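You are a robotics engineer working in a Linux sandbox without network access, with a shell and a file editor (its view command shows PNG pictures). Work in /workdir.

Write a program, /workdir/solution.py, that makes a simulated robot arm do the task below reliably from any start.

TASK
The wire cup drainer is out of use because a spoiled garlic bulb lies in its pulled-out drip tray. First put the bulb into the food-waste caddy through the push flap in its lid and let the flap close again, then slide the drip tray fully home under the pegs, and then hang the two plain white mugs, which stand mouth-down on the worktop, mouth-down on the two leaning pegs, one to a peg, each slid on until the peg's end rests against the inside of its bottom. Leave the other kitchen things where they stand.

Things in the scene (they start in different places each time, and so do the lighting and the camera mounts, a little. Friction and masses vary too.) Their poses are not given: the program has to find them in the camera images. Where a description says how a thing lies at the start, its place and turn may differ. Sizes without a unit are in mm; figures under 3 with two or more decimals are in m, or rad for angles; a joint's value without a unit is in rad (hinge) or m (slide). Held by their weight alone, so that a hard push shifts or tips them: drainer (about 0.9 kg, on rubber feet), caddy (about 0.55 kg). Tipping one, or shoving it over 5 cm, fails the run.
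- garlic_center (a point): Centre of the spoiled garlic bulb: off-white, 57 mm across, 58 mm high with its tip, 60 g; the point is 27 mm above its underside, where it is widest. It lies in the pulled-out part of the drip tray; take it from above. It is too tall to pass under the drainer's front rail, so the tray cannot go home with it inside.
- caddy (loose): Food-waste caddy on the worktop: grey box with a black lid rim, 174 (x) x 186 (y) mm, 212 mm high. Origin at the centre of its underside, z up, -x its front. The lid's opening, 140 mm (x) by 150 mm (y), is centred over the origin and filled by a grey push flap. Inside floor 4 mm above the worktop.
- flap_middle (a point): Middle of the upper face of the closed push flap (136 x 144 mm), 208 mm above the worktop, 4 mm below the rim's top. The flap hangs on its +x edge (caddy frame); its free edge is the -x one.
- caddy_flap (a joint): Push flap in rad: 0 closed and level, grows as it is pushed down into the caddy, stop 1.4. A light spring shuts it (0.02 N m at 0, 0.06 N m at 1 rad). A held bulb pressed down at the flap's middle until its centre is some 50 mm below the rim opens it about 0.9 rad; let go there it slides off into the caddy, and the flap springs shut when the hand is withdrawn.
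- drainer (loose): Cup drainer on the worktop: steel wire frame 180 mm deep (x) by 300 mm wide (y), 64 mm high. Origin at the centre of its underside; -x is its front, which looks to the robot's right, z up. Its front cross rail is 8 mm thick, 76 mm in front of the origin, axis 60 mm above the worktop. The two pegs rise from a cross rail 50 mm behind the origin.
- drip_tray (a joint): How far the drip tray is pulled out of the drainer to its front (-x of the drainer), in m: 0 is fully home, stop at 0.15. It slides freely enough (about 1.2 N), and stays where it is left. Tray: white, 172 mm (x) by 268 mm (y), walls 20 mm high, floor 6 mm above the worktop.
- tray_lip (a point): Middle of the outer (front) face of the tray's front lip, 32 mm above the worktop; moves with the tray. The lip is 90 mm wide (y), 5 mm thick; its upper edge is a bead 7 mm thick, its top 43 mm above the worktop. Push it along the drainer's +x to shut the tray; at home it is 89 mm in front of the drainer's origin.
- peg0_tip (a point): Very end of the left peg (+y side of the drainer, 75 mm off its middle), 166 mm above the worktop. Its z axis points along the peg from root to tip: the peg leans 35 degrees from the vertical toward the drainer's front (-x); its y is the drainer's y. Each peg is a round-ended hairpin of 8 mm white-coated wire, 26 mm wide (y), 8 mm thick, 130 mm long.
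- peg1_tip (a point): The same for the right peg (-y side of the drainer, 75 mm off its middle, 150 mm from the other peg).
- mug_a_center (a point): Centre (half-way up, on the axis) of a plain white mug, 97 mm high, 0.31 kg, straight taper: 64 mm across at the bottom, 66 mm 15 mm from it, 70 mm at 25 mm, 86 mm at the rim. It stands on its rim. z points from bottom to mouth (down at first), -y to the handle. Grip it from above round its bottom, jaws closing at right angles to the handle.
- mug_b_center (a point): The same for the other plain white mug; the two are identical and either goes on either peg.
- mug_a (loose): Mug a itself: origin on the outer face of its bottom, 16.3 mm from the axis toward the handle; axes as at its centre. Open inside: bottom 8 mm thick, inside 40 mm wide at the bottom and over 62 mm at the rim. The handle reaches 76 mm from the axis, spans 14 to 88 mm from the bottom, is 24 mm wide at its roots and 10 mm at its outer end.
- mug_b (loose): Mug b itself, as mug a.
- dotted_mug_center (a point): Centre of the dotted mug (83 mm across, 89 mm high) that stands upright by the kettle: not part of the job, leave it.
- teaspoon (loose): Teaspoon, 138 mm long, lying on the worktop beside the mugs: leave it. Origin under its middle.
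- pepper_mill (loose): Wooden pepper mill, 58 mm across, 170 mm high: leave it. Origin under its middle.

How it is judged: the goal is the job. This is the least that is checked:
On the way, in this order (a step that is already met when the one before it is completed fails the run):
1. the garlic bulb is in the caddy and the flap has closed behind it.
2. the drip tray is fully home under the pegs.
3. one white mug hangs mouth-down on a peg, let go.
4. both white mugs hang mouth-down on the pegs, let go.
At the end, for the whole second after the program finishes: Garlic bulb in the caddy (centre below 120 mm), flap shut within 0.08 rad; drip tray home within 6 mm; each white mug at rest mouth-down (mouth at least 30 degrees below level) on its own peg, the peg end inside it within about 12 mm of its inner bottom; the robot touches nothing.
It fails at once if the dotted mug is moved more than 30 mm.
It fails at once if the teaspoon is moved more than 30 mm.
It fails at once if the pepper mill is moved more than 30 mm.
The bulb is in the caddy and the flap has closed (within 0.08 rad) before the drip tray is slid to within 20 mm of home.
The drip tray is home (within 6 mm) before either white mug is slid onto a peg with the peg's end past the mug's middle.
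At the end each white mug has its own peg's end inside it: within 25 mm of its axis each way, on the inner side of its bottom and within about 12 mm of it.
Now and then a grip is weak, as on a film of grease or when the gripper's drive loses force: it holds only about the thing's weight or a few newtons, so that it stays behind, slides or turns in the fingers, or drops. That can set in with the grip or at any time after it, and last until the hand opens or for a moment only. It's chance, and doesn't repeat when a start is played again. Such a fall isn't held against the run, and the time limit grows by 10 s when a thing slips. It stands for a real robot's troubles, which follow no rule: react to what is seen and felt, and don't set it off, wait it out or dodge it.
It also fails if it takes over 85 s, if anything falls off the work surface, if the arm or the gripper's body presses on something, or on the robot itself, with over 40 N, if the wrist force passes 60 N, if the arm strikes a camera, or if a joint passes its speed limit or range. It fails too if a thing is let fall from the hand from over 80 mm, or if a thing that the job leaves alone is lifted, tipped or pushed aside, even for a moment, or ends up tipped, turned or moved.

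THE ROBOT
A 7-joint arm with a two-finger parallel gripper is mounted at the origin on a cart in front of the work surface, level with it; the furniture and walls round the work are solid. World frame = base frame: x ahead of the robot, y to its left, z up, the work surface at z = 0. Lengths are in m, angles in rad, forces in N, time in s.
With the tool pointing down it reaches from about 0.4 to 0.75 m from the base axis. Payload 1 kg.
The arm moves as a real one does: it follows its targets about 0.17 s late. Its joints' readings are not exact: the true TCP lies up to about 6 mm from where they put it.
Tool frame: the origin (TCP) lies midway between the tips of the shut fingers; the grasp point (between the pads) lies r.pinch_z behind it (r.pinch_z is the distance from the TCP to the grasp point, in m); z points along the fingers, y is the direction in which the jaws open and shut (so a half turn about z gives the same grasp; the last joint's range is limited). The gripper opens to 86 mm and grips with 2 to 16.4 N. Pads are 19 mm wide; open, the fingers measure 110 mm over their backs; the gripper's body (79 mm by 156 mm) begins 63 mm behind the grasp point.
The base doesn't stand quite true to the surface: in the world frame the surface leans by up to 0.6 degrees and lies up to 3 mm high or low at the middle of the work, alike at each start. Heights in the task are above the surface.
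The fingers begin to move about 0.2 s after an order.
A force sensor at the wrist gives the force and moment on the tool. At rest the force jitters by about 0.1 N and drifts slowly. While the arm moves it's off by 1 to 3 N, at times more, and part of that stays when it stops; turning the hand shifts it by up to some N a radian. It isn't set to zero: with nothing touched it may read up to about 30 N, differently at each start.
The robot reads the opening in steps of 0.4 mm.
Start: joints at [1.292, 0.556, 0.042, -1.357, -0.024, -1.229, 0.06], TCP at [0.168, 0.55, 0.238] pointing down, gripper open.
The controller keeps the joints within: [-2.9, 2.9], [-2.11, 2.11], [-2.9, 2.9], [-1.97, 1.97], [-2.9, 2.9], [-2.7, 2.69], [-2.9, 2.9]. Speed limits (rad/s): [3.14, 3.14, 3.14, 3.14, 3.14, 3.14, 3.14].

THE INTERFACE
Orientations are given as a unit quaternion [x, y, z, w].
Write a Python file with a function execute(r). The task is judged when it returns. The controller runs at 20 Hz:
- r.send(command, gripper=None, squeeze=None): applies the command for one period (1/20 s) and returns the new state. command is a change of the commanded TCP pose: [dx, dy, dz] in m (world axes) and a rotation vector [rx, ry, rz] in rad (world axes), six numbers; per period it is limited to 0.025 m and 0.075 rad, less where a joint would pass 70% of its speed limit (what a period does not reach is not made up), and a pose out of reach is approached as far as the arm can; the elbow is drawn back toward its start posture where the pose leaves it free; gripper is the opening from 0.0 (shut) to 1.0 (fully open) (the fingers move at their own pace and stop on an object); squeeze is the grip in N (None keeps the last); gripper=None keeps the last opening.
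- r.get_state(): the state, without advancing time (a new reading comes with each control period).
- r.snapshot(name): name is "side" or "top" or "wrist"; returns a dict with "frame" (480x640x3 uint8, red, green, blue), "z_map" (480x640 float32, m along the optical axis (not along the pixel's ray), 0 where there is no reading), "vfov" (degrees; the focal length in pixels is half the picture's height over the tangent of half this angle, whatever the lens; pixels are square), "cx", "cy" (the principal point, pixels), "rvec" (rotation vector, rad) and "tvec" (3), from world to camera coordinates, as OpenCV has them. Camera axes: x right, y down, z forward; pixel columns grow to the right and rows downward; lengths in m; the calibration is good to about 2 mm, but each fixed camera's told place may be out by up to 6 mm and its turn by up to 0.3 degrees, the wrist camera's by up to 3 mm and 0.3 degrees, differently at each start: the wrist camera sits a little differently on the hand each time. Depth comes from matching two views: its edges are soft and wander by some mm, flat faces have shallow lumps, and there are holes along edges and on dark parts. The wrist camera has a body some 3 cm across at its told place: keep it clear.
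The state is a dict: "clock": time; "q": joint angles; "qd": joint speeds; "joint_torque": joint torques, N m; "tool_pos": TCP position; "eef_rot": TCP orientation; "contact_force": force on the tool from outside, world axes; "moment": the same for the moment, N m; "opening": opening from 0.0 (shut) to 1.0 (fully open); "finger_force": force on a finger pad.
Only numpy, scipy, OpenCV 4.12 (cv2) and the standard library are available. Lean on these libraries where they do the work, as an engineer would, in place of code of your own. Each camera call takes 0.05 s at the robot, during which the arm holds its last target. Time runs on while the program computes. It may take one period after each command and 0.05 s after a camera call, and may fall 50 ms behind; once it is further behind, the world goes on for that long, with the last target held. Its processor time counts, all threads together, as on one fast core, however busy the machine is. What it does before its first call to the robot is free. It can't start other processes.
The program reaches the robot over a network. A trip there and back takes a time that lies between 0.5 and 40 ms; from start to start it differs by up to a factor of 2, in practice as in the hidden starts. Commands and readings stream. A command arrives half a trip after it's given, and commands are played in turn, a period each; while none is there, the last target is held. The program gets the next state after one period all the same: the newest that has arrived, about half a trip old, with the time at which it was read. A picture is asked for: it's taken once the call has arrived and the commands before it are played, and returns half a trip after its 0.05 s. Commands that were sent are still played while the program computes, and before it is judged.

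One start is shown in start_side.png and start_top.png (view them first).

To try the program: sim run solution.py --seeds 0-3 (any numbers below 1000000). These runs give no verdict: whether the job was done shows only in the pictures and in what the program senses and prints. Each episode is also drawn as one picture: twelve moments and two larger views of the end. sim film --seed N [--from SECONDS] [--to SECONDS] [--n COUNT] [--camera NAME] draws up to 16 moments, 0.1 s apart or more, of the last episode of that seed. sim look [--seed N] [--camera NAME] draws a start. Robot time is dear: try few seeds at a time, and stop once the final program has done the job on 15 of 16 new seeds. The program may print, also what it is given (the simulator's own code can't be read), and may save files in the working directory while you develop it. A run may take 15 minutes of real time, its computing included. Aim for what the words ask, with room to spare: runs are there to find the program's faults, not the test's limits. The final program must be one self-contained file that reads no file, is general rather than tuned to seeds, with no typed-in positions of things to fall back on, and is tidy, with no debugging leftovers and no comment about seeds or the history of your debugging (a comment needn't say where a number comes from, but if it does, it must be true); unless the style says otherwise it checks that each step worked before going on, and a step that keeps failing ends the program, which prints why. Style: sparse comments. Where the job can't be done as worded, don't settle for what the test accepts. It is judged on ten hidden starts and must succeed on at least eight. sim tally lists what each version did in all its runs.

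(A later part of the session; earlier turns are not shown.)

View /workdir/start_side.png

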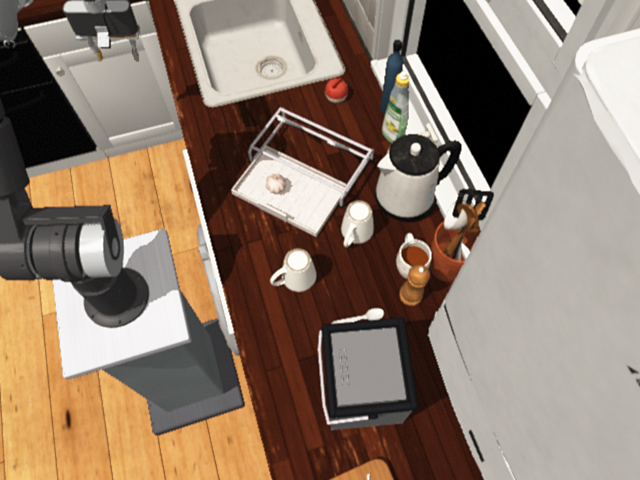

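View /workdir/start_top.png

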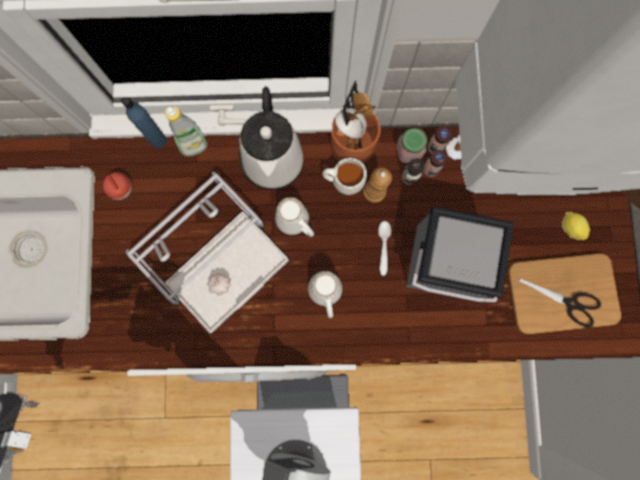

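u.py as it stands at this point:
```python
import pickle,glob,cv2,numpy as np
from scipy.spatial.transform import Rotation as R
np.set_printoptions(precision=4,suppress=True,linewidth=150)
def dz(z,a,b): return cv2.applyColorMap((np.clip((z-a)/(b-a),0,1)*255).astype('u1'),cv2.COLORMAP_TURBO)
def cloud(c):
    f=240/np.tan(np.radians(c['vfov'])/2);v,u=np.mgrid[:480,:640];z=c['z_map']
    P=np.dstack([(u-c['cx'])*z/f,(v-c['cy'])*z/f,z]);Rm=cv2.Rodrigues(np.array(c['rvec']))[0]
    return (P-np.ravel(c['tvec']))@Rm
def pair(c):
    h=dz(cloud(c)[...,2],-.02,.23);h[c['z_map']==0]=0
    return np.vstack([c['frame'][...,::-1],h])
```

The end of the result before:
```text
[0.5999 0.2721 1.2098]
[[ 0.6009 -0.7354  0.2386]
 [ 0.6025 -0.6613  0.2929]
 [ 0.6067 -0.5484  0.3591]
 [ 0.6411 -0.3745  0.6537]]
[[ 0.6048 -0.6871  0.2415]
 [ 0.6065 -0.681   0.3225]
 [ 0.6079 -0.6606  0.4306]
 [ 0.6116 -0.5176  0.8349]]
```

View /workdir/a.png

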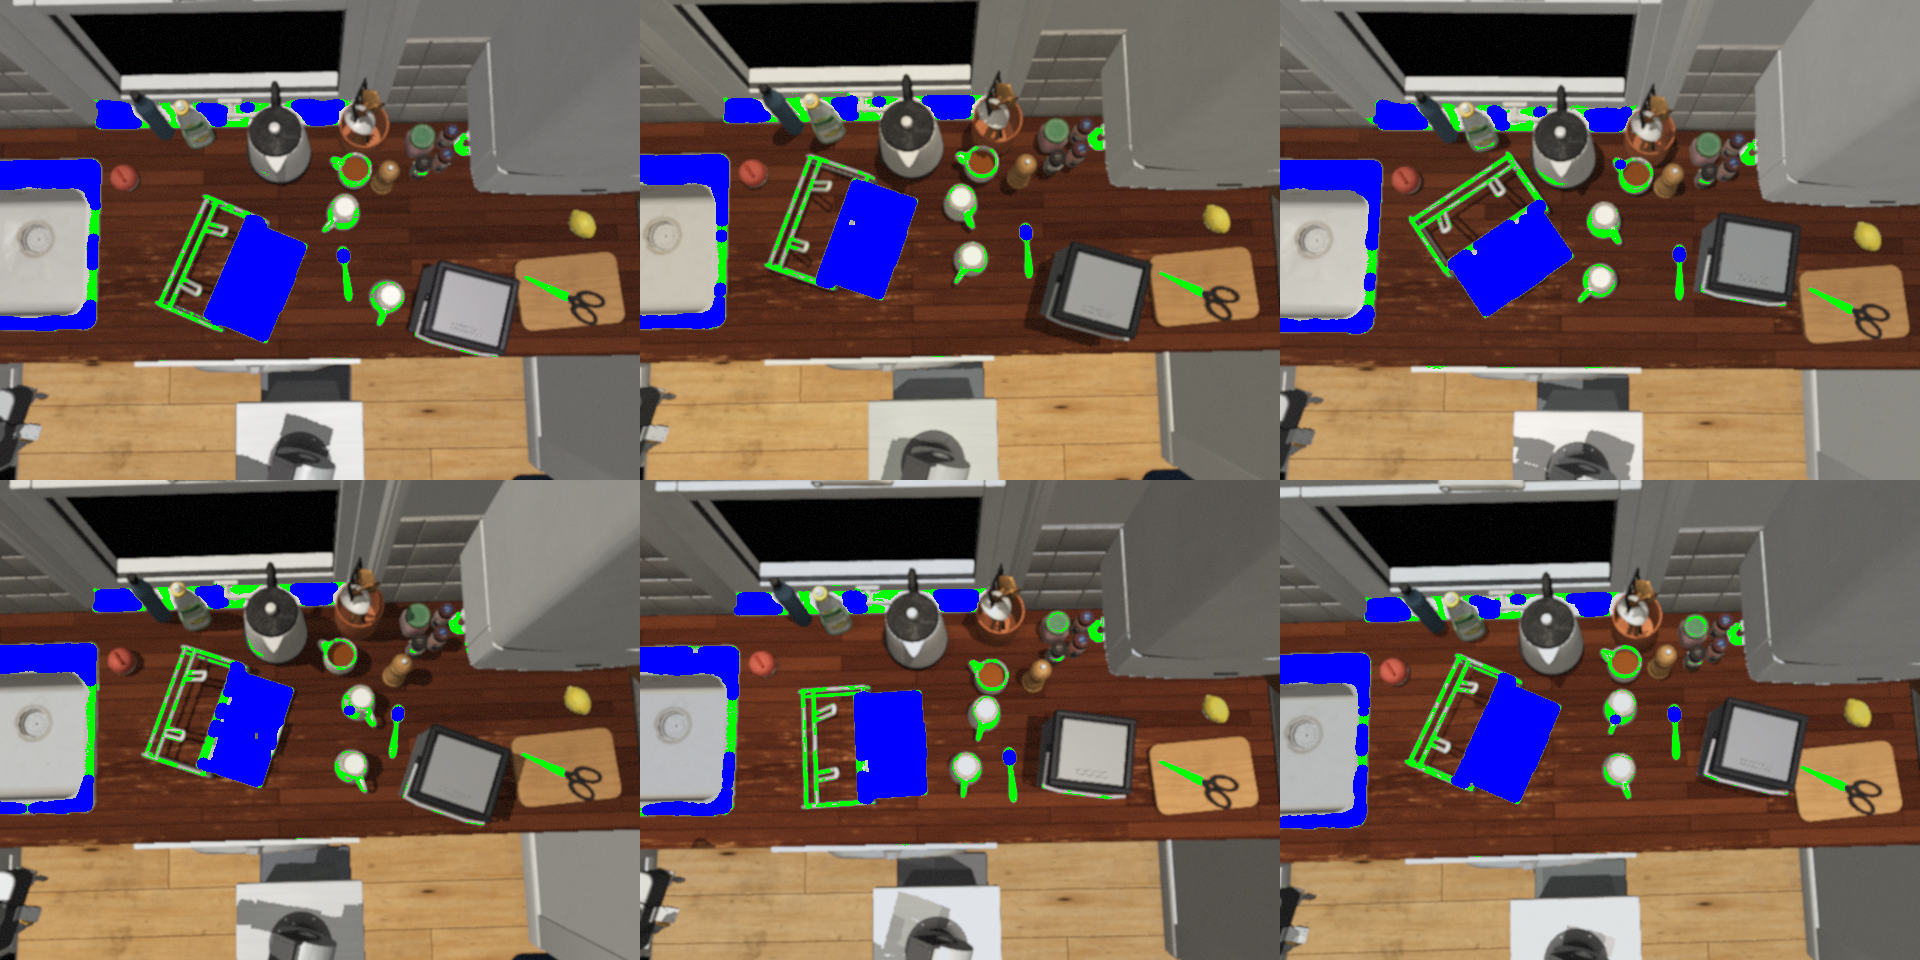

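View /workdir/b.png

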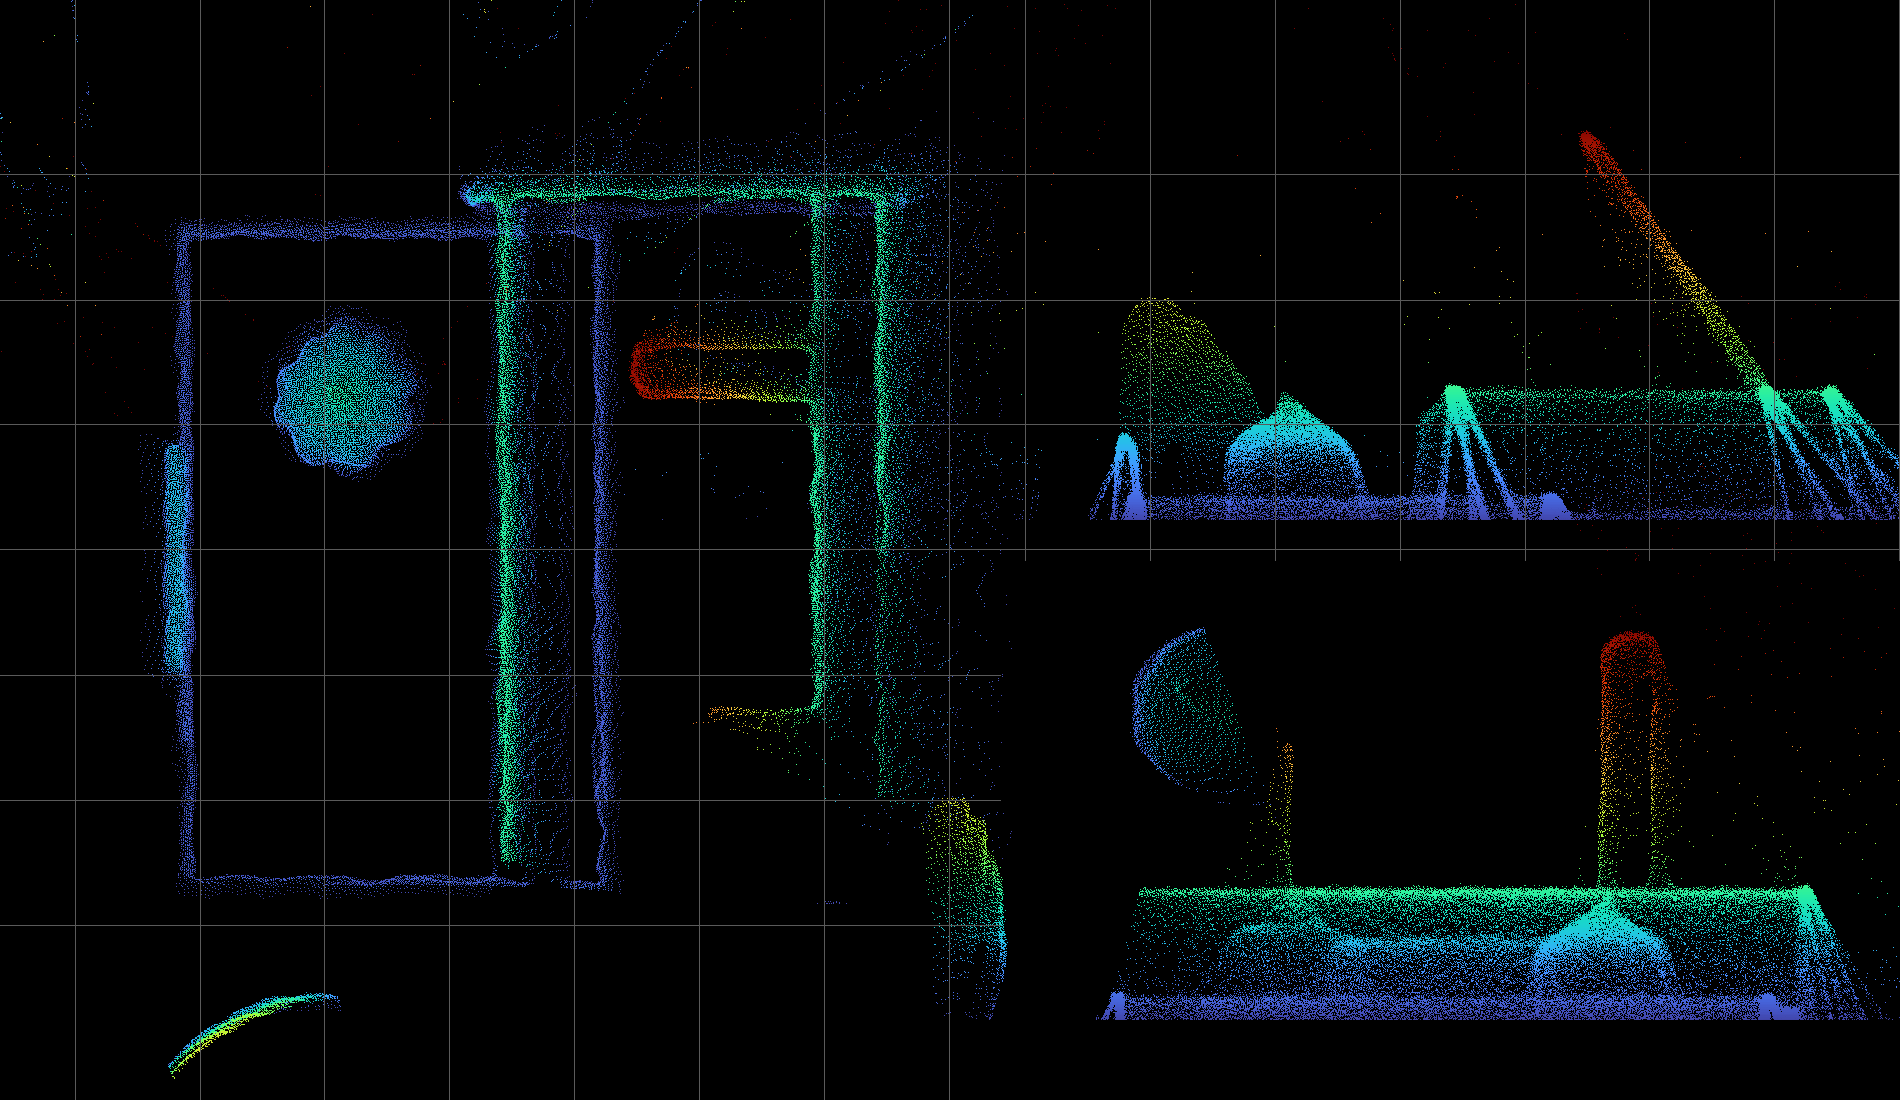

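```bash
cd /workdir; cat > solution.py <<'E'
"""Bin the garlic bulb, shut the drip tray and hang the two white mugs on the pegs.

Heights are measured from the worktop. A hand pose is the vector
[x, y, height, yaw, tilt about x, tilt about y]; no tilt means pointing down.
"""
from collections import namedtuple
from itertools import product

import cv2
import numpy as np
from scipy import ndimage
from scipy.optimize import least_squares
from scipy.spatial import cKDTree
from scipy.spatial.transform import Rotation

cv2.setNumThreads(1)

DT = 0.05
UP = np.array([0.0, 0.0, 1.0])
FLIP = np.diag([1.0, -1.0, -1.0])
JAW = 0.086
FULL_GRIP = 16.4

Q_START = np.array([1.292, 0.556, 0.042, -1.357, -0.024, -1.229, 0.06])
Q_LIMIT = np.array([2.9, 2.11, 2.9, 1.97, 2.9, 2.69, 2.9])
AXES = np.array([[0, 0, 1], [0, 1, 0], [0, 0, 1], [0, -1, 0], [0, 0, 1], [0, -1, 0], [0, 0, 1.0]])
LINKS = np.array([[0, 0.0943, 0.2822], [0, 0, 0.4531], [0, -0.0725, 0], [0, 0, 0.3519],
                  [0, -0.0459, 0], [0, 0, 0.3092], [0, 0, 0]])
# Centres and half sizes in the tool frame: fingers, body, camera, wrist, wrist joint.
HAND_BOXES = np.array([[[0, 0, -0.037], [0.010, 0.055, 0.037]],
                       [[0, 0, -0.112], [0.040, 0.078, 0.038]],
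                       [[0.070, 0.012, -0.152], [0.027, 0.030, 0.022]],
                       [[0, 0, -0.200], [0.040, 0.040, 0.050]],
                       [[0, 0, -0.310], [0.055, 0.075, 0.060]]])

BULB_RADIUS, BULB_CENTRE = 0.0285, 0.027
CADDY_HALF, CADDY_RIM = np.array([0.087, 0.093]), 0.212
TRAY_FLOOR, LIP_HOME = 0.006, -0.089
MUG_HEIGHT, MUG_FLOOR, MUG_GRIP_DEPTH = 0.097, 0.008, 0.019
PEG_LEAN = np.radians(35)
PEG_AXIS = np.array([-np.sin(PEG_LEAN), 0, np.cos(PEG_LEAN)])
PEG_ROOTS = np.array([[0.05, 0.075, 0.06], [0.05, -0.075, 0.06]])
PEG_TIPS = PEG_ROOTS + 0.13 * PEG_AXIS
WIRES = np.array([[[x, -0.146, 0.06], [x, 0.146, 0.06]] for x in (-0.076, 0.05, 0.076)]
                 + [[[-0.076, y, 0.06], [0.076, y, 0.06]] for y in (-0.146, 0.146)]
                 + [[root + [0, y, 0], root + [0, y, 0] + 0.124 * PEG_AXIS]
                    for root in PEG_ROOTS for y in (-0.009, 0.009)])

# bottom: centre of the outer bottom face; axis: from the mouth to the bottom.
Mug = namedtuple("Mug", "bottom axis handle")


class Failure(Exception):
    pass


# ---------------------------------------------------------------- geometry

def unit(v):
    return v / np.linalg.norm(v)


def wrap(angle):
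    return (angle + np.pi) % (2 * np.pi) - np.pi


def turn(rotvec):
    return cv2.Rodrigues(np.asarray(rotvec, float))[0]


def heading(angle):
    return np.array([np.cos(angle), np.sin(angle), 0.0])


def bearing(v):
    return np.arctan2(v[1], v[0])


def swing(a, b):
    """Rotation vector of the shortest turn from unit vector a to unit vector b."""
    normal = np.array([a[1] * b[2] - a[2] * b[1], a[2] * b[0] - a[0] * b[2], a[0] * b[1] - a[1] * b[0]])
    sine = np.linalg.norm(normal)
    return normal * np.arctan2(sine, a @ b) / max(sine, 1e-12)


def attitude(pose):
    return turn([pose[4], pose[5], 0]) @ turn(pose[3] * UP) @ FLIP


def make_pose(position, rotation):
    tilt = swing(UP, -rotation[:, 2])
    yaw = bearing(turn(-tilt) @ rotation[:, 0])
    return np.r_[position, bearing(position) + wrap(yaw - bearing(position)), tilt[:2]]


def down_pose(position, yaw, lean=np.zeros(3)):
    """Pointing down, but with the wrist leaning along the level vector `lean` (rad)."""
    return make_pose(position, turn([-lean[1], lean[0], 0]) @ turn(yaw * UP) @ FLIP)


def shifted(pose, offset):
    return np.r_[pose[:3] + offset, pose[3:]]


def at_height(pose, height):
    return np.r_[pose[:2], height, pose[3:]]


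def backed(pose, distance):
    return shifted(pose, -distance * attitude(pose)[:, 2])


def to_local(frame, points):
    """frame is [x, y, height, yaw] of a thing that stands on the worktop."""
    return (points - frame[:3]) @ turn(frame[3] * UP)


def to_world(frame, points):
    return np.asarray(points) @ turn(frame[3] * UP).T + frame[:3]


def about_axis(points, origin, axis):
    """Distances of points along an axis and from it."""
    along = (points - origin) @ axis
    return along, np.linalg.norm(points - origin - along[..., None] * axis, axis=-1)


def thinned(points, count):
    return points[::len(points) // count + 1]


def forward(q):
    """TCP positions, orientations and Jacobians for a batch of joint vectors."""
    rotation, position = np.tile(np.eye(3), (len(q), 1, 1)), np.zeros((len(q), 3))
    origins, axes = [], []
    for angle, axis, link in zip(q.T, AXES, LINKS):
        origins.append(position)
        axes.append(rotation @ axis)
        rotation = rotation @ Rotation.from_rotvec(angle[:, None] * axis).as_matrix()
        position = position + rotation @ link
    axes, arms = np.stack(axes, 1), position[:, None] - np.stack(origins, 1)
    jacobian = np.concatenate([np.cross(axes, arms), axes], 2).transpose(0, 2, 1)
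    return position, rotation * [-1, -1, 1], jacobian


def joint_margins(poses):
    """How far (rad) each pose keeps the arm from its joint limits and from full stretch."""
    goal = np.array([attitude(pose) for pose in poses])
    q = np.tile(Q_START, (len(poses), 1))
    q[:, 0] = np.arctan2(poses[:, 1], poses[:, 0])
    q[:, 6] = q[:, 0] - poses[:, 3]
    for _ in range(10):
        position, rotation, jac = forward(q)
        error = np.c_[poses[:, :3] - position,
                      Rotation.from_matrix(goal @ rotation.transpose(0, 2, 1)).as_rotvec()]
        jac_t = jac.transpose(0, 2, 1)
        step = jac_t @ np.linalg.solve(jac @ jac_t + 1e-4 * np.eye(6), error[..., None])
        q += np.clip(step[..., 0], -0.4, 0.4)
    margin = np.minimum((Q_LIMIT - abs(q)).min(1), -q[:, 3] - 0.3)
    return np.where(abs(error).max(1) < 0.002, margin, -1.0)


def clearance(pose, obstacles):
    local = (obstacles - pose[:3]) @ attitude(pose)
    local = local[(abs(local[:, 0]) < 0.13) & (abs(local[:, 1]) < 0.12) & (local[:, 2] < 0.04)]
    if not len(local):
        return 0.04
    excess = abs(local[:, None] - HAND_BOXES[:, 0]) - HAND_BOXES[:, 1]
    return (np.linalg.norm(np.maximum(excess, 0), axis=2) + np.minimum(excess.max(2), 0)).min()


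def choose(options, obstacles, what):
    """The best of the options (dislike, poses, ...), given joint limits and obstacles."""
    options = sorted(options, key=lambda option: option[0])
    best, best_cost = None, 30.0
    for first in range(0, len(options), 24):
        batch = [option for option in options[first:first + 24] if option[0] < best_cost]
        if not batch:
            break
        margins = joint_margins(np.concatenate([option[1] for option in batch]))
        for option, margin in zip(batch, margins.reshape(len(batch), -1).min(1)):
            cost = option[0] + 40 * max(0, 0.09 - margin) + 30 * (margin < 0.01)
            if cost < best_cost:
                gap = min(clearance(pose, obstacles) for pose in option[1])
                cost += 150 * max(0, 0.028 - gap) + 1500 * max(0, 0.012 - gap)
            if cost < best_cost:
                best, best_cost = option, cost
    if best is None:
        raise Failure(f"no free and reachable way to {what}")
    return best


# ---------------------------------------------------------------- vision

class View:
    """A snapshot as a point cloud with heights above the worktop plane."""

    def __init__(self, shot, plane):
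        depth = shot["z_map"]
        focal = 240 / np.tan(np.radians(shot["vfov"]) / 2)
        rows, cols = np.indices(depth.shape, np.float32)
        rotation = turn(np.ravel(shot["rvec"]))
        self.eye = -rotation.T @ np.ravel(shot["tvec"])
        rays = cv2.merge([(cols - np.float32(shot["cx"])) * depth / np.float32(focal),
                          (rows - np.float32(shot["cy"])) * depth / np.float32(focal), depth])
        self.xyz = cv2.transform(rays, np.c_[rotation.T, self.eye])
        self.height = self.xyz[..., 2]
        self.valid = depth > 0
        kernel = np.ones((3, 3), np.uint8)
        jump = cv2.dilate(depth, kernel) - cv2.erode(np.where(self.valid, depth, np.float32(9)), kernel)
        self.solid = self.valid & (jump < 14 * depth / focal)
        hsv = cv2.cvtColor(shot["frame"], cv2.COLOR_RGB2HSV)
        self.saturation, self.value = hsv[..., 1], hsv[..., 2]
        self.plane = self.fit_worktop() if plane is None else plane
        self.height -= self.xyz[..., 0] * self.plane[0] + self.xyz[..., 1] * self.plane[1] + self.plane[2]

    def fit_worktop(self):
        wood = self.solid & (abs(self.height) < 0.02) & (self.saturation > 110)
        points = thinned(self.xyz[wood], 4000).astype(float)
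        design, keep = np.c_[points[:, :2], np.ones(len(points))], slice(None)
        for limit in (0.008, 0.005, 0.004):
            plane = np.linalg.lstsq(design[keep], points[keep, 2], rcond=None)[0]
            keep = abs(design @ plane - points[:, 2]) < limit
        return plane

    def band(self, low, high):
        return self.valid & (self.height > low) & (self.height < high)

    def points(self, low, high):
        return self.xyz[self.band(low, high) & self.solid].astype(float)

    def blobs(self, mask, close=3, open_=3):
        mask = mask.astype(np.uint8)
        for operation, size in ((cv2.MORPH_CLOSE, close), (cv2.MORPH_OPEN, open_)):
            mask = cv2.morphologyEx(mask, operation, cv2.getStructuringElement(cv2.MORPH_ELLIPSE, (size, size)))
        labels = ndimage.label(mask)[0]
        for index, box in enumerate(ndimage.find_objects(labels), 1):
            rows, cols = np.nonzero((labels[box] == index) & self.valid[box])
            if len(rows) > 30:
                yield rows + box[0].start, cols + box[1].start


def rectangle(points):
    """Centre, sides (short, long) and direction of the short side of the box round points."""
    centre, sides, angle = cv2.minAreaRect(np.float32(points[:, :2]) * 1000)
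    angle = np.radians(angle) + (np.pi / 2 if sides[0] > sides[1] else 0)
    return np.array(centre) / 1000, np.sort(sides) / 1000, angle


def best_rectangle(view, blobs, sides, what):
    found = []
    for blob in blobs:
        centre, size, angle = rectangle(view.xyz[blob])
        middle = np.linalg.norm(view.xyz[blob].mean(0)[:2] - centre)
        found.append((abs(size - sides).sum() + middle, centre, angle))
    if not found or min(f[0] for f in found) > 0.1:
        raise Failure(f"the {what} is not in sight")
    return min(found, key=lambda f: f[0])[1:]


def spot_drainer(top):
    white = top.band(-0.006, 0.08) & (top.saturation < 80) & (top.value > 100)
    centre, angle = best_rectangle(top, top.blobs(white, 5, 11), [0.172, 0.268], "drip tray")
    yaw = angle if np.sin(angle) > 0 else angle + np.pi
    return np.r_[centre + 0.125 * heading(yaw)[:2], 0, wrap(yaw)]


def spot_caddy(top):
    lid = top.band(CADDY_RIM - 0.018, CADDY_RIM + 0.015)
    centre, angle = best_rectangle(top, top.blobs(lid, 5, 9), 2 * CADDY_HALF, "caddy")
    return np.r_[centre, 0, wrap(4 * angle) / 4]


def spot_mugs(top):
    found = []
    for blob in top.blobs(top.band(0.082, 0.115), 3, 7):
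        points = top.xyz[blob].astype(float)
        centre, size, _ = rectangle(points)
        core = np.linalg.norm(points[:, :2] - centre, axis=1) < 0.02
        if core.sum() > 30 and 0.045 < size[0] and size[1] < 0.1:
            pale = np.median(top.saturation[blob][core]) < 60 and np.median(top.value[blob][core]) > 130
            if pale and abs(np.median(points[core, 2]) - MUG_HEIGHT) < 0.012:
                found.append((-np.median(top.value[blob][core]), np.r_[points.mean(0)[:2], MUG_HEIGHT]))
    return [bottom for _, bottom in sorted(found, key=lambda f: f[0])[:2]]


def wire_distance(local):
    offset, span = local[:, None] - WIRES[:, 0], WIRES[:, 1] - WIRES[:, 0]
    share = np.clip((offset * span).sum(2) / (span * span).sum(1), 0, 1)
    return np.linalg.norm(offset - share[..., None] * span, axis=2).min(1)


def fit_drainer(view, guess, reach):
    """The drainer's frame, searched within `reach` of the guess; None if too little of it shows."""
    points = view.points(0.054, 0.18)
    local = to_local(guess, points)
    points = thinned(points[(abs(local[:, 0]) < 0.1 + reach) & (abs(local[:, 1]) < 0.16 + reach)], 6000)
    points = thinned(points[wire_distance(to_local(guess, points)) < reach + 0.006], 700)
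    if len(points) < 150:
        return None
    rays = points - view.eye
    points += 0.003 * rays / np.linalg.norm(rays, axis=1, keepdims=True)

    def distances(frame):
        return wire_distance(to_local(frame, points))

    starts = [guess + np.r_[slide * heading(guess[3]), 0] for slide in np.arange(-reach, reach + 1e-6, 0.005)]
    frame = min(starts, key=lambda start: np.minimum(distances(start), 0.012).sum())
    for scale in (0.008, 0.002):
        frame = least_squares(lambda f: np.r_[distances(f), (f - guess) * [0.3, 0.3, 1, 0.05]], frame,
                              loss="cauchy", f_scale=scale, x_scale=[1, 1, 1, 8], max_nfev=12).x
    return frame if (distances(frame) < 0.004).sum() > max(120, 0.4 * len(points)) else None


def tray_pull(view, drainer):
    local = to_local(drainer, view.points(0.036, 0.05))
    x = local[(abs(local[:, 1]) < 0.04) & (local[:, 0] < -0.078) & (local[:, 0] > -0.25), 0]
    if len(x) < 40:
        return None
    counts, edges = np.histogram(x, np.arange(-0.25, -0.07, 0.002))
    peak = edges[np.convolve(counts, np.ones(3), "same").argmax()] + 0.001
    return LIP_HOME - (np.median(x[abs(x - peak) < 0.006]) - 0.0025)


def find_bulb(view, accept):
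    """Centre of the most bulb-like lump whose centre passes `accept`."""
    found = []
    for blob in view.blobs(view.band(0.03, 0.072) & (view.saturation < 110), 3, 15):
        points = view.xyz[blob].astype(float)
        top = np.percentile(points[:, 2], 97)
        cap = points[points[:, 2] > top - 0.022]
        centre, size, _ = rectangle(cap)
        centre = np.r_[centre, np.clip(top - 0.026, BULB_CENTRE - 0.002, BULB_CENTRE + TRAY_FLOOR)]
        misfit = np.median(abs(np.linalg.norm(cap - centre, axis=1) - 0.026))
        if 0.035 < size[0] and size[1] < 0.075 and misfit < 0.006 and accept(centre):
            found.append((misfit, centre))
    return min(found, key=lambda f: f[0])[1] if found else None


def fit_caddy(view, guess):
    local = to_local(guess, view.points(CADDY_RIM - 0.01, CADDY_RIM + 0.008))
    local = local[(abs(local[:, :2]) < CADDY_HALF + 0.03).all(1)]
    if len(local) < 2000:
        return guess
    (_, left), (far, right) = np.percentile(local[:, :2], [0.4, 99.6], axis=0)
    offset = np.array([far + 0.001 - CADDY_HALF[0], (left + right) / 2, 0])
    if abs(right - left - 2 * CADDY_HALF[1]) > 0.014 or abs(offset).max() > 0.022:
        return guess
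    return np.r_[to_world(guess, offset), guess[3]]


def flap_sag(view, caddy):
    """How far the middle of the lid lies below the shut flap, and how high anything stands on it."""
    points = view.points(0.0, CADDY_RIM + 0.06)
    heights = points[(abs(to_local(caddy, points)[:, :2]) < 0.05).all(1), 2]
    if len(heights) < 500:
        return np.inf, 0.0
    low, high = np.percentile(heights, [10, 97]) - (CADDY_RIM - 0.004)
    return -low, high


def fit_mug(points, guess, reach=0.025):
    """A mug's pose from the flat disc of its bottom; None if there is no such disc near the guess."""
    near = thinned(points[np.linalg.norm(points - guess.bottom, axis=1) < 0.033 + reach], 2500)
    if len(near) < 100:
        return None
    a, b, c = near[np.random.default_rng(0).integers(len(near), size=(3, 120))]
    normals = np.cross(b - a, c - a)
    normals /= np.linalg.norm(normals, axis=1, keepdims=True) + 1e-12
    inliers = abs(near @ normals.T - (a * normals).sum(1)) < 0.002
    disc = near[inliers[:, (inliers.sum(0) * (abs(normals @ guess.axis) > 0.7)).argmax()]]
    for _ in range(3):
        if len(disc) < 80:
            return None
        middle = disc.mean(0)
        basis = np.linalg.svd(disc - middle, full_matrices=False)[2]
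        axis = basis[2] * np.sign(basis[2] @ guess.axis)
        along, off = about_axis(near, middle, axis)
        disc = near[(abs(along) < 0.002) & (off < 0.039)]
    centre, radius = cv2.minEnclosingCircle(np.float32((disc - middle) @ basis[:2].T) * 1000)
    if not 25 < radius < 38 or np.ptp((disc - middle) @ basis[1]) < 0.04:
        return None
    bottom = middle + np.array(centre) @ basis[:2] / 1000
    along, off = about_axis(points, bottom, axis)
    ear = thinned(points[(off > 0.048) & (off < 0.08) & (along < -0.008) & (along > -0.055)], 400) - bottom
    handle = guess.handle
    if len(ear) > 25:
        ear -= np.outer(ear @ axis, axis)
        ear /= np.linalg.norm(ear, axis=1, keepdims=True)
        close = ear @ ear.T > np.cos(0.2)
        handle = ear[close[(close.sum(1) * (1.5 + ear @ handle)).argmax()]].mean(0)
    return Mug(bottom, axis, unit(handle - (handle @ axis) * axis))


def clutter(top):
    """Points on everything tall, filled down to the worktop."""
    points = top.points(0.035, 1.0)
    points = points[(points[:, 0] > 0.27) & (points[:, 0] < 0.95) & (abs(points[:, 1]) < 0.75)]
    cell = 0.008
    index = np.round((points[:, :2] + [0, 0.8]) / cell).astype(int)
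    tops = np.zeros((130, 205))
    np.maximum.at(tops, tuple(index.T), np.minimum(points[:, 2], 0.7))
    lowest = ndimage.minimum_filter(tops, 3)
    columns = [np.c_[np.argwhere(tops > 0) * cell - [0, 0.8], tops[tops > 0]]]
    for level in np.arange(0.04, 0.7, 0.02):
        wall = np.argwhere((tops > level) & (lowest < level)) * cell - [0, 0.8]
        columns.append(np.c_[wall, np.full(len(wall), level)])
    return np.concatenate(columns)


def mug_outline(mug):
    side = np.cross(mug.axis, mug.handle)
    rings = [(np.cos(a) * mug.handle + np.sin(a) * side) * (0.032 + 0.11 * depth) - depth * mug.axis
             for depth in (0, 0.03, 0.06, MUG_HEIGHT) for a in np.arange(0, 6.28, 0.45)]
    ear = [out * mug.handle - depth * mug.axis for out, depth in ((0.05, 0.015), (0.07, 0.025), (0.076, 0.05))]
    return mug.bottom + np.array(rings + ear + [np.zeros(3)])


# ---------------------------------------------------------------- motion

class Arm:
    def __init__(self, robot):
        self.robot = robot
        self.state = robot.get_state()
        self.plane = np.zeros(3)
        position, rotation, _ = forward(Q_START[None])
        self.sent = position[0], rotation[0]
        self.target = make_pose(*self.sent)
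        self.opening, self.squeeze = 1.0, FULL_GRIP

    def lift_of(self, position):
        return (self.plane @ [position[0], position[1], 1]) * UP

    @property
    def position(self):
        return self.state["tool_pos"] - self.lift_of(self.state["tool_pos"])

    @property
    def rotation(self):
        return Rotation.from_quat(self.state["eef_rot"]).as_matrix()

    @property
    def width(self):
        return self.state["opening"] * JAW

    @property
    def force(self):
        return np.array(self.state["contact_force"])

    def step(self, pose):
        position, rotation = pose[:3] + self.lift_of(pose), attitude(pose)
        change = np.r_[position - self.sent[0], Rotation.from_matrix(rotation @ self.sent[1].T).as_rotvec()]
        self.state = self.robot.send(change, self.opening, self.squeeze)
        self.sent, self.target = (position, rotation), pose

    def wait(self, seconds):
        for _ in range(round(seconds / DT)):
            self.step(self.target)

    def settle(self):
        for _ in range(12):
            self.step(self.target)
            if abs(self.state["qd"]).max() < 0.04 and np.linalg.norm(self.position - self.target[:3]) < 0.003:
                break

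    def halt(self):
        """Take back the part of the command that the arm has not yet carried out."""
        goal = np.r_[self.position, self.target[3:]]
        steps = int(np.linalg.norm(goal - self.target) / 0.015) + 1
        for pose in np.linspace(self.target, goal, steps + 1)[1:]:
            self.step(pose)

    def move(self, *poses, speed=0.38, spin=1.25, ease=0.3, stop=None, settle=True):
        """Go through the poses with rounded corners; False if `stop` or a knock ended the move."""
        path = np.array([self.target, *poses])
        legs = np.diff(path, axis=0)
        times = np.r_[0, np.cumsum(np.maximum(np.linalg.norm(legs[:, :3], axis=1) / speed,
                                              np.linalg.norm(legs[:, 3:], axis=1) / spin) + 1e-6)]
        window = np.hanning(round(ease / DT) + 3)[1:-1]
        ticks = np.arange(1 - len(window), np.ceil(times[-1] / DT) + len(window)) * DT
        samples = np.array([np.convolve(np.interp(ticks, times, column), window / window.sum(), "valid")
                            for column in path.T]).T[1:]
        rest = self.force
        for pose in [*samples, *[path[-1]] * (3 * settle)]:
            self.step(pose)
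            if np.linalg.norm(self.force - rest) > 16 or (stop and stop()):
                self.halt()
                return False
        if settle:
            self.settle()
        return True

    def feel(self, direction, limit):
        """A test for being pushed back against `direction` by `limit` more than now."""
        rest = self.force
        return lambda: (rest - self.force) @ direction > limit

    def grip(self, opening, squeeze=FULL_GRIP):
        self.opening, self.squeeze = opening, squeeze
        self.wait(0.3)
        widths = [self.width]
        while len(widths) < 30 and (len(widths) < 4 or abs(widths[-1] - widths[-3]) > 0.0005):
            self.wait(DT)
            widths.append(self.width)

    def look(self):
        return View(self.robot.snapshot("wrist"), self.plane)


# ---------------------------------------------------------------- the job

class Job:
    def __init__(self, robot):
        self.robot = robot
        self.arm = Arm(robot)
        top = View(robot.snapshot("top"), None)
        self.arm.plane = top.plane
        self.drainer, self.caddy = spot_drainer(top), spot_caddy(top)
        bottoms = spot_mugs(top)
        if len(bottoms) < 2:
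            raise Failure("the two white mugs are not in sight")
        self.mugs = [Mug(bottom, UP, -heading(bearing(bottom))) for bottom in bottoms]
        self.hung = {}
        fixed = clutter(top)
        local = to_local(self.drainer, fixed)
        own = (abs(local[:, 0] + 0.06) < 0.18) & (abs(local[:, 1]) < 0.165)
        own &= cKDTree(fixed[fixed[:, 2] > 0.18, :2]).query(fixed[:, :2])[0] > 0.02
        for bottom in bottoms:
            offset = fixed[:, :2] - bottom[:2]
            own |= (np.linalg.norm(offset, axis=1) < 0.055) & (fixed[:, 2] < 0.115)
            own |= (np.linalg.norm(offset - 0.04 * -unit(bottom[:2]), axis=1) < 0.06) & (fixed[:, 2] < 0.1)
        self.fixed = fixed[~own]

    def say(self, text):
        print(f"{self.arm.state['clock']:5.1f} s  {text}")

    def obstacles(self, around, skip=None):
        wires = np.linspace(WIRES[:, 0], WIRES[:, 1], 16).reshape(-1, 3)
        mugs = [mug_outline(mug) for mug in [*self.mugs, *self.hung.values()] if mug is not skip]
        points = np.concatenate([self.fixed, to_world(self.drainer, wires), *mugs])
        return points[np.linalg.norm(points[:, :2] - around[:2], axis=1) < 0.34]

    def must(self, arrived, what):
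        if not arrived:
            raise Failure(f"knocked against something while {what}")

    def travel(self, goal, floor):
        """Go to the goal without passing below the height `floor` on the way."""
        start = self.arm.target
        corners = [at_height(pose, floor) for pose in (start, goal) if pose[2] < floor]
        self.must(self.arm.move(*corners, goal), "travelling")

    def viewpoint(self, spot, height, yaw):
        options = []
        for swivel, back in product((0, 0.3, -0.3, 0.6, -0.6), (0, 0.03, -0.03, 0.06, -0.06, 0.1)):
            place = np.r_[spot[:2] - back * unit(spot[:2]), height]
            options.append((abs(swivel) + 20 * abs(back), [down_pose(place, yaw + swivel)]))
        return choose(options, self.obstacles(spot), "get a view")[1][0]

    def view_drainer(self, ahead, height, reach):
        """Look down on the drainer, fit it anew and return the view and the tray's pull."""
        for lift in (0, 0.04):
            spot = to_world(self.drainer, [-ahead, 0.015, 0])
            self.travel(self.viewpoint(spot, height + lift, self.drainer[3] - np.pi / 2), 0.2)
            view = View(self.robot.snapshot("wrist"), None)
            self.arm.plane = view.plane
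            frame = fit_drainer(view, self.drainer, reach)
            pull = None if frame is None else tray_pull(view, frame)
            if pull is not None:
                self.drainer = frame
                return view, pull
        raise Failure("cannot make out the drainer and its tray")

    # ------------------------------------------------------------ bulb

    def pick_bulb(self, bulb):
        arm = self.arm
        outward = heading(bearing(bulb))
        options = []
        for swivel, lean in product(np.radians(np.arange(-160, 180, 20)), (0, 0.15, -0.15, 0.3, -0.3)):
            grasp = backed(down_pose(bulb, self.drainer[3] + swivel, lean * outward), -self.robot.pinch_z)
            dislike = 0.3 * abs(wrap(grasp[3] - arm.target[3])) + 0.4 * abs(np.sin(swivel)) + 4 * abs(lean)
            options.append((dislike, [backed(grasp, 0.1), grasp]))
        above, grasp = choose(options, self.obstacles(bulb), "take the bulb")[1]
        arm.opening = 1.0
        self.must(arm.move(at_height(above, max(0.2, above[2])), above), "going to the bulb")
        seen = find_bulb(arm.look(), lambda centre: np.linalg.norm(centre - bulb) < 0.04)
        if seen is not None:
            above, grasp = shifted(above, seen - bulb), shifted(grasp, seen - bulb)
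        if arm.move(backed(grasp, 0.06), grasp, speed=0.16, stop=arm.feel(-UP, 7)):
            arm.grip(0.0, 12)
        return above

    def holds_bulb(self):
        return self.arm.opening == 0 and 0.04 < self.arm.width < 0.07

    def caddy_poses(self):
        """Hand poses over the flap and pressed into it, with the jaws along the hinge."""
        options = []
        for flip, swivel, lean in product((0, np.pi), (0, 0.2, -0.2, 0.4, -0.4), (0, -0.08, 0.08, -0.16)):
            centre = to_world(self.caddy, [0, 0, CADDY_RIM - 0.05])
            pressed = backed(down_pose(centre, self.caddy[3] + flip + swivel, lean * heading(self.caddy[3])),
                             -self.robot.pinch_z)
            options.append((flip + 2 * abs(swivel) + 8 * abs(lean), [shifted(pressed, 0.11 * UP), pressed]))
        others = self.obstacles(self.caddy)
        others = others[(abs(to_local(self.caddy, others)[:, :2]) > CADDY_HALF + 0.025).any(1) | (others[:, 2] > 0.24)]
        return choose(options, others, "reach into the caddy")[1]

    def post_bulb(self, above):
        """Carry the held bulb through the flap; False if it was lost on the way."""
        arm = self.arm
        over, pressed = self.caddy_poses()

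        def lost():
            return not self.holds_bulb()

        lifted = at_height(above, 0.15)
        share = np.clip(1 - 0.19 / np.linalg.norm(over[:2] - lifted[:2]), 0, 1)
        if lost() or not arm.move(lifted, at_height(lifted + share * (over - lifted), over[2]), over, stop=lost):
            return False
        caddy = fit_caddy(arm.look(), self.caddy)
        self.say(f"caddy moved by {caddy - self.caddy}")
        over, pressed = shifted(over, caddy[:3] - self.caddy[:3]), shifted(pressed, caddy[:3] - self.caddy[:3])
        self.caddy = caddy
        blocked = arm.feel(-UP, 7)
        arm.move(shifted(pressed, 0.09 * UP), pressed, speed=0.13, stop=blocked)
        if arm.position[2] > pressed[2] + 0.015:
            self.must(arm.move(over), "leaving the caddy")
            raise Failure("the flap does not give way")
        arm.grip(0.92)
        arm.wait(0.3)
        self.must(arm.move(shifted(over, 0.02 * UP), speed=0.16), "leaving the caddy")
        sag, load = flap_sag(arm.look(), self.caddy)
        self.say(f"flap sag {sag:.4f} load {load:.4f}")
        return True

    def bin_bulb(self, view):
        def in_tray(centre):
            x, y, _ = to_local(self.drainer, centre)
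            return -0.24 < x < -0.07 and abs(y) < 0.134

        bulb = find_bulb(view, in_tray)
        if bulb is None:
            raise Failure("the bulb is not in sight")
        self.say(f"bulb {bulb}")
        if not self.post_bulb(self.pick_bulb(bulb)):
            raise Failure("lost the bulb")

    # ------------------------------------------------------------ tray

    def push_tray(self, pull):
        arm = self.arm
        inward = heading(self.drainer[3])
        options = []
        for flip, lean, side in product((0, np.pi), (0, 0.12, -0.12, 0.24), (0, -0.025, 0.025)):
            touch = LIP_HOME - 0.0095 - 0.018 * max(lean, 0)
            start, home = (down_pose(to_world(self.drainer, [x, side, 0.024]), self.drainer[3] + flip, lean * inward)
                           for x in (touch - pull - 0.014, touch))
            home[3] = start[3] + wrap(home[3] - start[3])
            options.append((0.3 * flip + 4 * abs(lean) + 20 * abs(side), [at_height(start, 0.13), start, home]))
        obstacles = self.obstacles(self.drainer - np.r_[0.12 * inward, 0])
        rail = (abs(to_local(self.drainer, obstacles)[:, 0] + 0.076) < 0.005) & (obstacles[:, 2] < 0.07)
        above, start, home = choose(options, obstacles[~rail], "push the tray")[1]
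        arm.opening = 0.0
        self.must(arm.move(at_height(arm.target, max(arm.target[2], 0.2)), at_height(above, 0.2), at_height(above, 0.07)), "going to the tray")
        if arm.move(start, speed=0.12, stop=arm.feel(-UP, 7)):
            stuck = arm.feel(inward, 8)
            home_felt = arm.feel(inward, 4.5)
            if arm.move(shifted(home, -0.008 * inward), speed=0.13, stop=stuck):
                arm.move(shifted(home, 0.005 * inward), speed=0.016, ease=0.1, stop=home_felt)
            self.say(f"pushed to {(arm.position - home[:3]) @ inward:.4f}")
        away = shifted(arm.target, -0.02 * inward)
        self.must(arm.move(away, shifted(at_height(away, 0.1), -0.02 * inward), settle=False), "leaving the tray")
        arm.opening = 1.0

    def shut_tray(self, pull):
        for _ in range(3):
            self.push_tray(pull)
            _, pull = self.view_drainer(0.06, 0.27, 0.015)
            self.say(f"tray is out by {pull * 1000:.1f} mm")
            if pull < 0.003:
                return
        raise Failure("the tray does not go home")

    # ------------------------------------------------------------ mugs

    def hang_options(self, held, peg, rolls=(0, 0.4, -0.4, 0.8, -0.8)):
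        """Hand poses that bring a mug, given in the tool frame, over a peg and onto it."""
        tip, front = to_world(self.drainer, PEG_TIPS[peg]), -heading(self.drainer[3])
        in_hand = np.c_[held.handle, np.cross(held.axis, held.handle), held.axis]
        options = []
        for lean, roll in product(np.radians([25, 21, 17]), rolls):
            axis = np.cos(lean) * UP + np.sin(lean) * front
            handle = turn(roll * axis) @ (np.cos(lean) * front - np.sin(lean) * UP)
            rotation = np.c_[handle, np.cross(axis, handle), axis] @ in_hand.T
            # The more upright the mug, the further back it goes to keep its rim off the peg.
            aim = tip - 0.035 * (np.radians(27) - lean) * front
            seated = make_pose(aim + MUG_FLOOR * axis - rotation @ held.bottom, rotation)
            options.append((8 * (np.radians(25) - lean) + abs(roll), [shifted(seated, 0.108 * axis), seated], axis))
        return options

    def peg_obstacles(self, peg, mug):
        tip = to_world(self.drainer, PEG_TIPS[peg])
        points = self.obstacles(tip, mug)
        return points[np.linalg.norm(points - tip, axis=1) > 0.06]

    def plan_grasp(self, mug, peg):
        """A grip round the mug's bottom from which it can also be hung."""
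        grasps = []
        for flip, swivel, pitch in product((0, np.pi), (0, 0.3, -0.3, 0.6, -0.6), (0, 0.17, -0.17, 0.3, -0.3)):
            x = turn((flip + swivel) * mug.axis) @ -mug.handle
            rotation = np.c_[x, np.cross(x, mug.axis), -mug.axis] @ turn([0, pitch, 0])
            grasp = make_pose(mug.bottom - (MUG_GRIP_DEPTH - 0.005 * abs(pitch)) * mug.axis, rotation)
            grasps.append((0.4 * flip + 1.5 * abs(swivel) + 4 * abs(pitch), [shifted(grasp, 0.06 * mug.axis), grasp]))
        obstacles = self.obstacles(mug.bottom, mug)
        while True:
            best = choose(grasps, obstacles, "grip a mug so that it can be hung")
            grasp = best[1][1]
            rotation = attitude(grasp)
            held = Mug((mug.bottom - grasp[:3]) @ rotation, mug.axis @ rotation, mug.handle @ rotation)
            try:
                choose(self.hang_options(held, peg), self.peg_obstacles(peg, mug), "hang a mug")
                self.say(f"grasp dislike {best[0]:.2f} {grasp} gap {clearance(grasp, obstacles):.3f}")
                return best[1], held
            except Failure:
                grasps = [option for option in grasps if option is not best]

    def held_mug(self, view, held):
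        points = (view.points(-0.1, 1.0) - self.arm.position) @ self.arm.rotation
        seen = fit_mug(points[(abs(points[:, 1]) < self.arm.width / 2 - 0.002) & (points[:, 2] > -0.05)], held)
        return seen and seen._replace(handle=unit(held.handle - (held.handle @ seen.axis) * seen.axis))

    def holds_mug(self):
        return self.arm.opening == 0 and self.arm.width > 0.058

    def hang_mug(self, index, peg):
        arm = self.arm
        mug = self.mugs[index]
        arm.opening = 1.0
        self.travel(self.viewpoint(mug.bottom + 0.02 * mug.handle, 0.22, bearing(mug.bottom)), 0.22)
        mug = fit_mug(arm.look().points(0.02, 0.13), mug)
        self.say(f"mug {mug}")
        mug = self.mugs[index] = mug._replace(axis=UP, handle=heading(bearing(mug.handle)))
        (above, grasp), held = self.plan_grasp(mug, peg)
        self.must(arm.move(at_height(above, 0.2), shifted(grasp, 0.04 * UP)), "going to a mug")
        seen = fit_mug(arm.look().points(0.02, 0.105), mug)
        if seen:
            self.say(f"closer {seen.bottom - mug.bottom}")
            grasp = shifted(grasp, seen.bottom - mug.bottom)
        self.must(arm.move(shifted(grasp, 0.028 * UP), grasp, speed=0.1, stop=arm.feel(-UP, 7)), "going onto a mug")
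        arm.grip(0.0)
        self.say(f"width {arm.width:.4f}")

        def lost():
            return not self.holds_mug()

        self.must(arm.move(shifted(grasp, 0.02 * UP), speed=0.1, stop=lost), "lifting")
        held = self.held_mug(arm.look(), held)
        self.say(f"held {held}")
        obstacles = self.peg_obstacles(peg, mug)
        dislike, (over, seated), axis = choose(self.hang_options(held, peg), obstacles, "hang a mug")
        self.say(f"hang dislike {dislike:.2f} {seated} {joint_margins(np.array([over, seated]))}")
        gate = shifted(over, -0.1 * heading(self.drainer[3]))
        gate[4:] = grasp[4:]
        self.must(arm.move(at_height(grasp, 0.2), gate, over, speed=0.3, ease=0.45, stop=lost), "carrying")
        view = arm.look()
        held = self.held_mug(view, held)
        frame = fit_drainer(view, self.drainer, 0.005)
        self.say(f"held {held} width {arm.width:.4f} drainer {None if frame is None else frame - self.drainer}")
        dislike, (over, seated), axis = choose(self.hang_options(held, peg), obstacles, "hang a mug")
        blocked, home = arm.feel(-axis, 6), arm.feel(-axis, 3)
        self.must(arm.move(over, shifted(seated, 0.008 * axis), speed=0.11, stop=blocked), "inserting")
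        arm.move(shifted(seated, -0.004 * axis), speed=0.02, ease=0.1, stop=home)
        self.say(f"seated at {(arm.position - seated[:3]) @ axis:.4f}")
        arm.grip(1.0)
        self.must(arm.move(backed(arm.target, 0.07), speed=0.15), "leaving a mug")
        tip = to_world(self.drainer, PEG_TIPS[peg])
        seen = fit_mug(arm.look().points(0.07, 0.21), Mug(tip + MUG_FLOOR * axis, axis, -heading(self.drainer[3])))
        self.say(f"hung {seen} {seen and about_axis(tip, seen.bottom, seen.axis)}")
        self.hung[peg] = seen
        del self.mugs[index]

    def run(self):
        view, pull = self.view_drainer(0.09, 0.33, 0.04)
        self.say(f"drainer {self.drainer} pull {pull:.4f} caddy {self.caddy}")
        self.bin_bulb(view)
        self.shut_tray(pull)
        for peg in (1, 0):
            self.hang_mug(int(np.argmin([np.linalg.norm(m.bottom - self.drainer[:3]) for m in self.mugs])), peg)
        self.arm.wait(0.5)
        self.say("done")


def execute(r):
    np.set_printoptions(precision=4, suppress=True, linewidth=200)
    try:
        Job(r).run()
    except Failure as failure:
        print(f"Stopped: {failure}")
E
cat > rec.txt <<'E'

_execute=execute
def execute(r):
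    import pickle,traceback,time
    class P:
        pinch_z=r.pinch_z
        def get_state(s): return r.get_state()
        def send(s,c,g=None,q=None):
            st=r.send(c,g,q);log.append(dict(st,cmd=c,g=g));return st
        def snapshot(s,n):
            d=r.snapshot(n);shots.append(dict(d,name=n,state=r.get_state()));return d
    log=[];shots=[]
    try: _execute(P())
    except Exception: traceback.print_exc(file=__import__('sys').stdout)
    name='data/r_%d.pkl'%(time.time_ns()//1000%10**10);print(name)
    pickle.dump(dict(log=log,shots=shots),open(name,'wb'))
E
cat > go.sh <<'E'
cat solution.py rec.txt > dev.py; sim run dev.py --seeds $1
E
cat > t1.py <<'E'
from u import *
import solution as S,time
for f in sorted(glob.glob('data/p_*')):
    d=pickle.load(open(f,'rb'))
    class Rb:
        pinch_z=.0115
        def get_state(s): return d['s']
        def snapshot(s,n): return d[n]
    t=time.process_time();j=S.Job(Rb());print(time.process_time()-t,j.drainer,j.caddy,[m.bottom for m in j.mugs],len(j.fixed))
    t=time.process_time();print(j.caddy_poses()[1],time.process_time()-t)
    for m in j.mugs:
      for peg in (0,1):
        t=time.process_time();_,h=j.plan_grasp(m,peg);o=S.choose(j.hang_options(h,peg),j.peg_obstacles(peg,m),'');print('  ',peg,o[0],S.joint_margins(np.array(o[1])),time.process_time()-t)
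d=pickle.load(open(sorted(glob.glob('data/q_*'))[0],'rb'))['shots']
g=S.spot_drainer(S.View(d[0]['top'],None));print(g)
for k in(1,2,5):
    t=time.process_time();v=S.View(d[k]['wrist'],None);fr=S.fit_drainer(v,g,.04);print(fr,S.tray_pull(v,fr),S.find_bulb(v,lambda c:True),time.process_time()-t)
v=S.View(d[3]['wrist'],None)
for b in S.spot_mugs(S.View(d[0]['top'],None)): print(b,S.fit_mug(v.points(.02,.13),S.Mug(b,S.UP,np.array([-1.,0,0]))))
c=S.spot_caddy(S.View(d[0]['top'],None));v=S.View(d[4]['wrist'],v.plane);print(c,S.fit_caddy(v,c),S.flap_sag(v,c))
E
OMP_NUM_THREADS=1 python3 t1.py
```

```text
0.06106781900000002 [0.5064 0.2182 0.     1.1744] [ 0.3784 -0.3966  0.     -0.2483] [array([ 0.4109, -0.2256,  0.097 ]), array([ 0.6269, -0.1236,  0.097 ])] 19318
[ 0.3784 -0.3966  0.1505 -0.2483  0.     -0.    ] 0.010603006000000026
  0.0 s  grasp dislike 2.16 [ 0.4109 -0.2256  0.078   2.0394  0.     -0.    ] gap -0.000
   0 1.1170107212763707 [0.1266 0.051 ] 0.04853647
  0.0 s  grasp dislike 2.16 [ 0.4109 -0.2256  0.078   2.0394  0.     -0.    ] gap -0.000
   1 0.0 [0.3725 0.3036] 0.04690457800000003
  0.0 s  grasp dislike 0.00 [ 0.6269 -0.1236  0.078  -0.1947  0.     -0.    ] gap 0.043
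   0 1.1170107212763707 [0.1437 0.051 ] 0.02956669200000006
  0.0 s  grasp dislike 0.00 [ 0.6269 -0.1236  0.078  -0.1947  0.     -0.    ] gap 0.043
   1 0.0 [0.3725 0.3036] 0.028380567999999995
0.05263049799999997 [-0.0743  0.0103  0.      3.1225] [ 0.4063 -0.3868  0.     -0.2936] [array([ 0.4961, -0.0959,  0.097 ]), array([ 0.6344, -0.0736,  0.097 ])] 17664
[ 0.4063 -0.3868  0.1505 -0.2936  0.     -0.    ] 0.010982403999999946
Traceback (most recent call last):
  File "/workdir/t1.py", line 13, in <module>
    t=time.process_time();_,h=j.plan_grasp(m,peg);o=S.choose(j.hang_options(h,peg),j.peg_obstacles(peg,m),'');print('  ',peg,o[0],S.joint_margins(np.array(o[1])),time.process_time()-t)
                              ~~~~~~~~~~~~^^^^^^^
  File "/workdir/solution.py", line 717, in plan_grasp
    best = choose(grasps, obstacles, "grip a mug so that it can be hung")
  File "/workdir/solution.py", line 189, in choose
    raise Failure(f"no free and reachable way to {what}")
solution.Failure: no free and reachable way to grip a mug so that it can be hung
```

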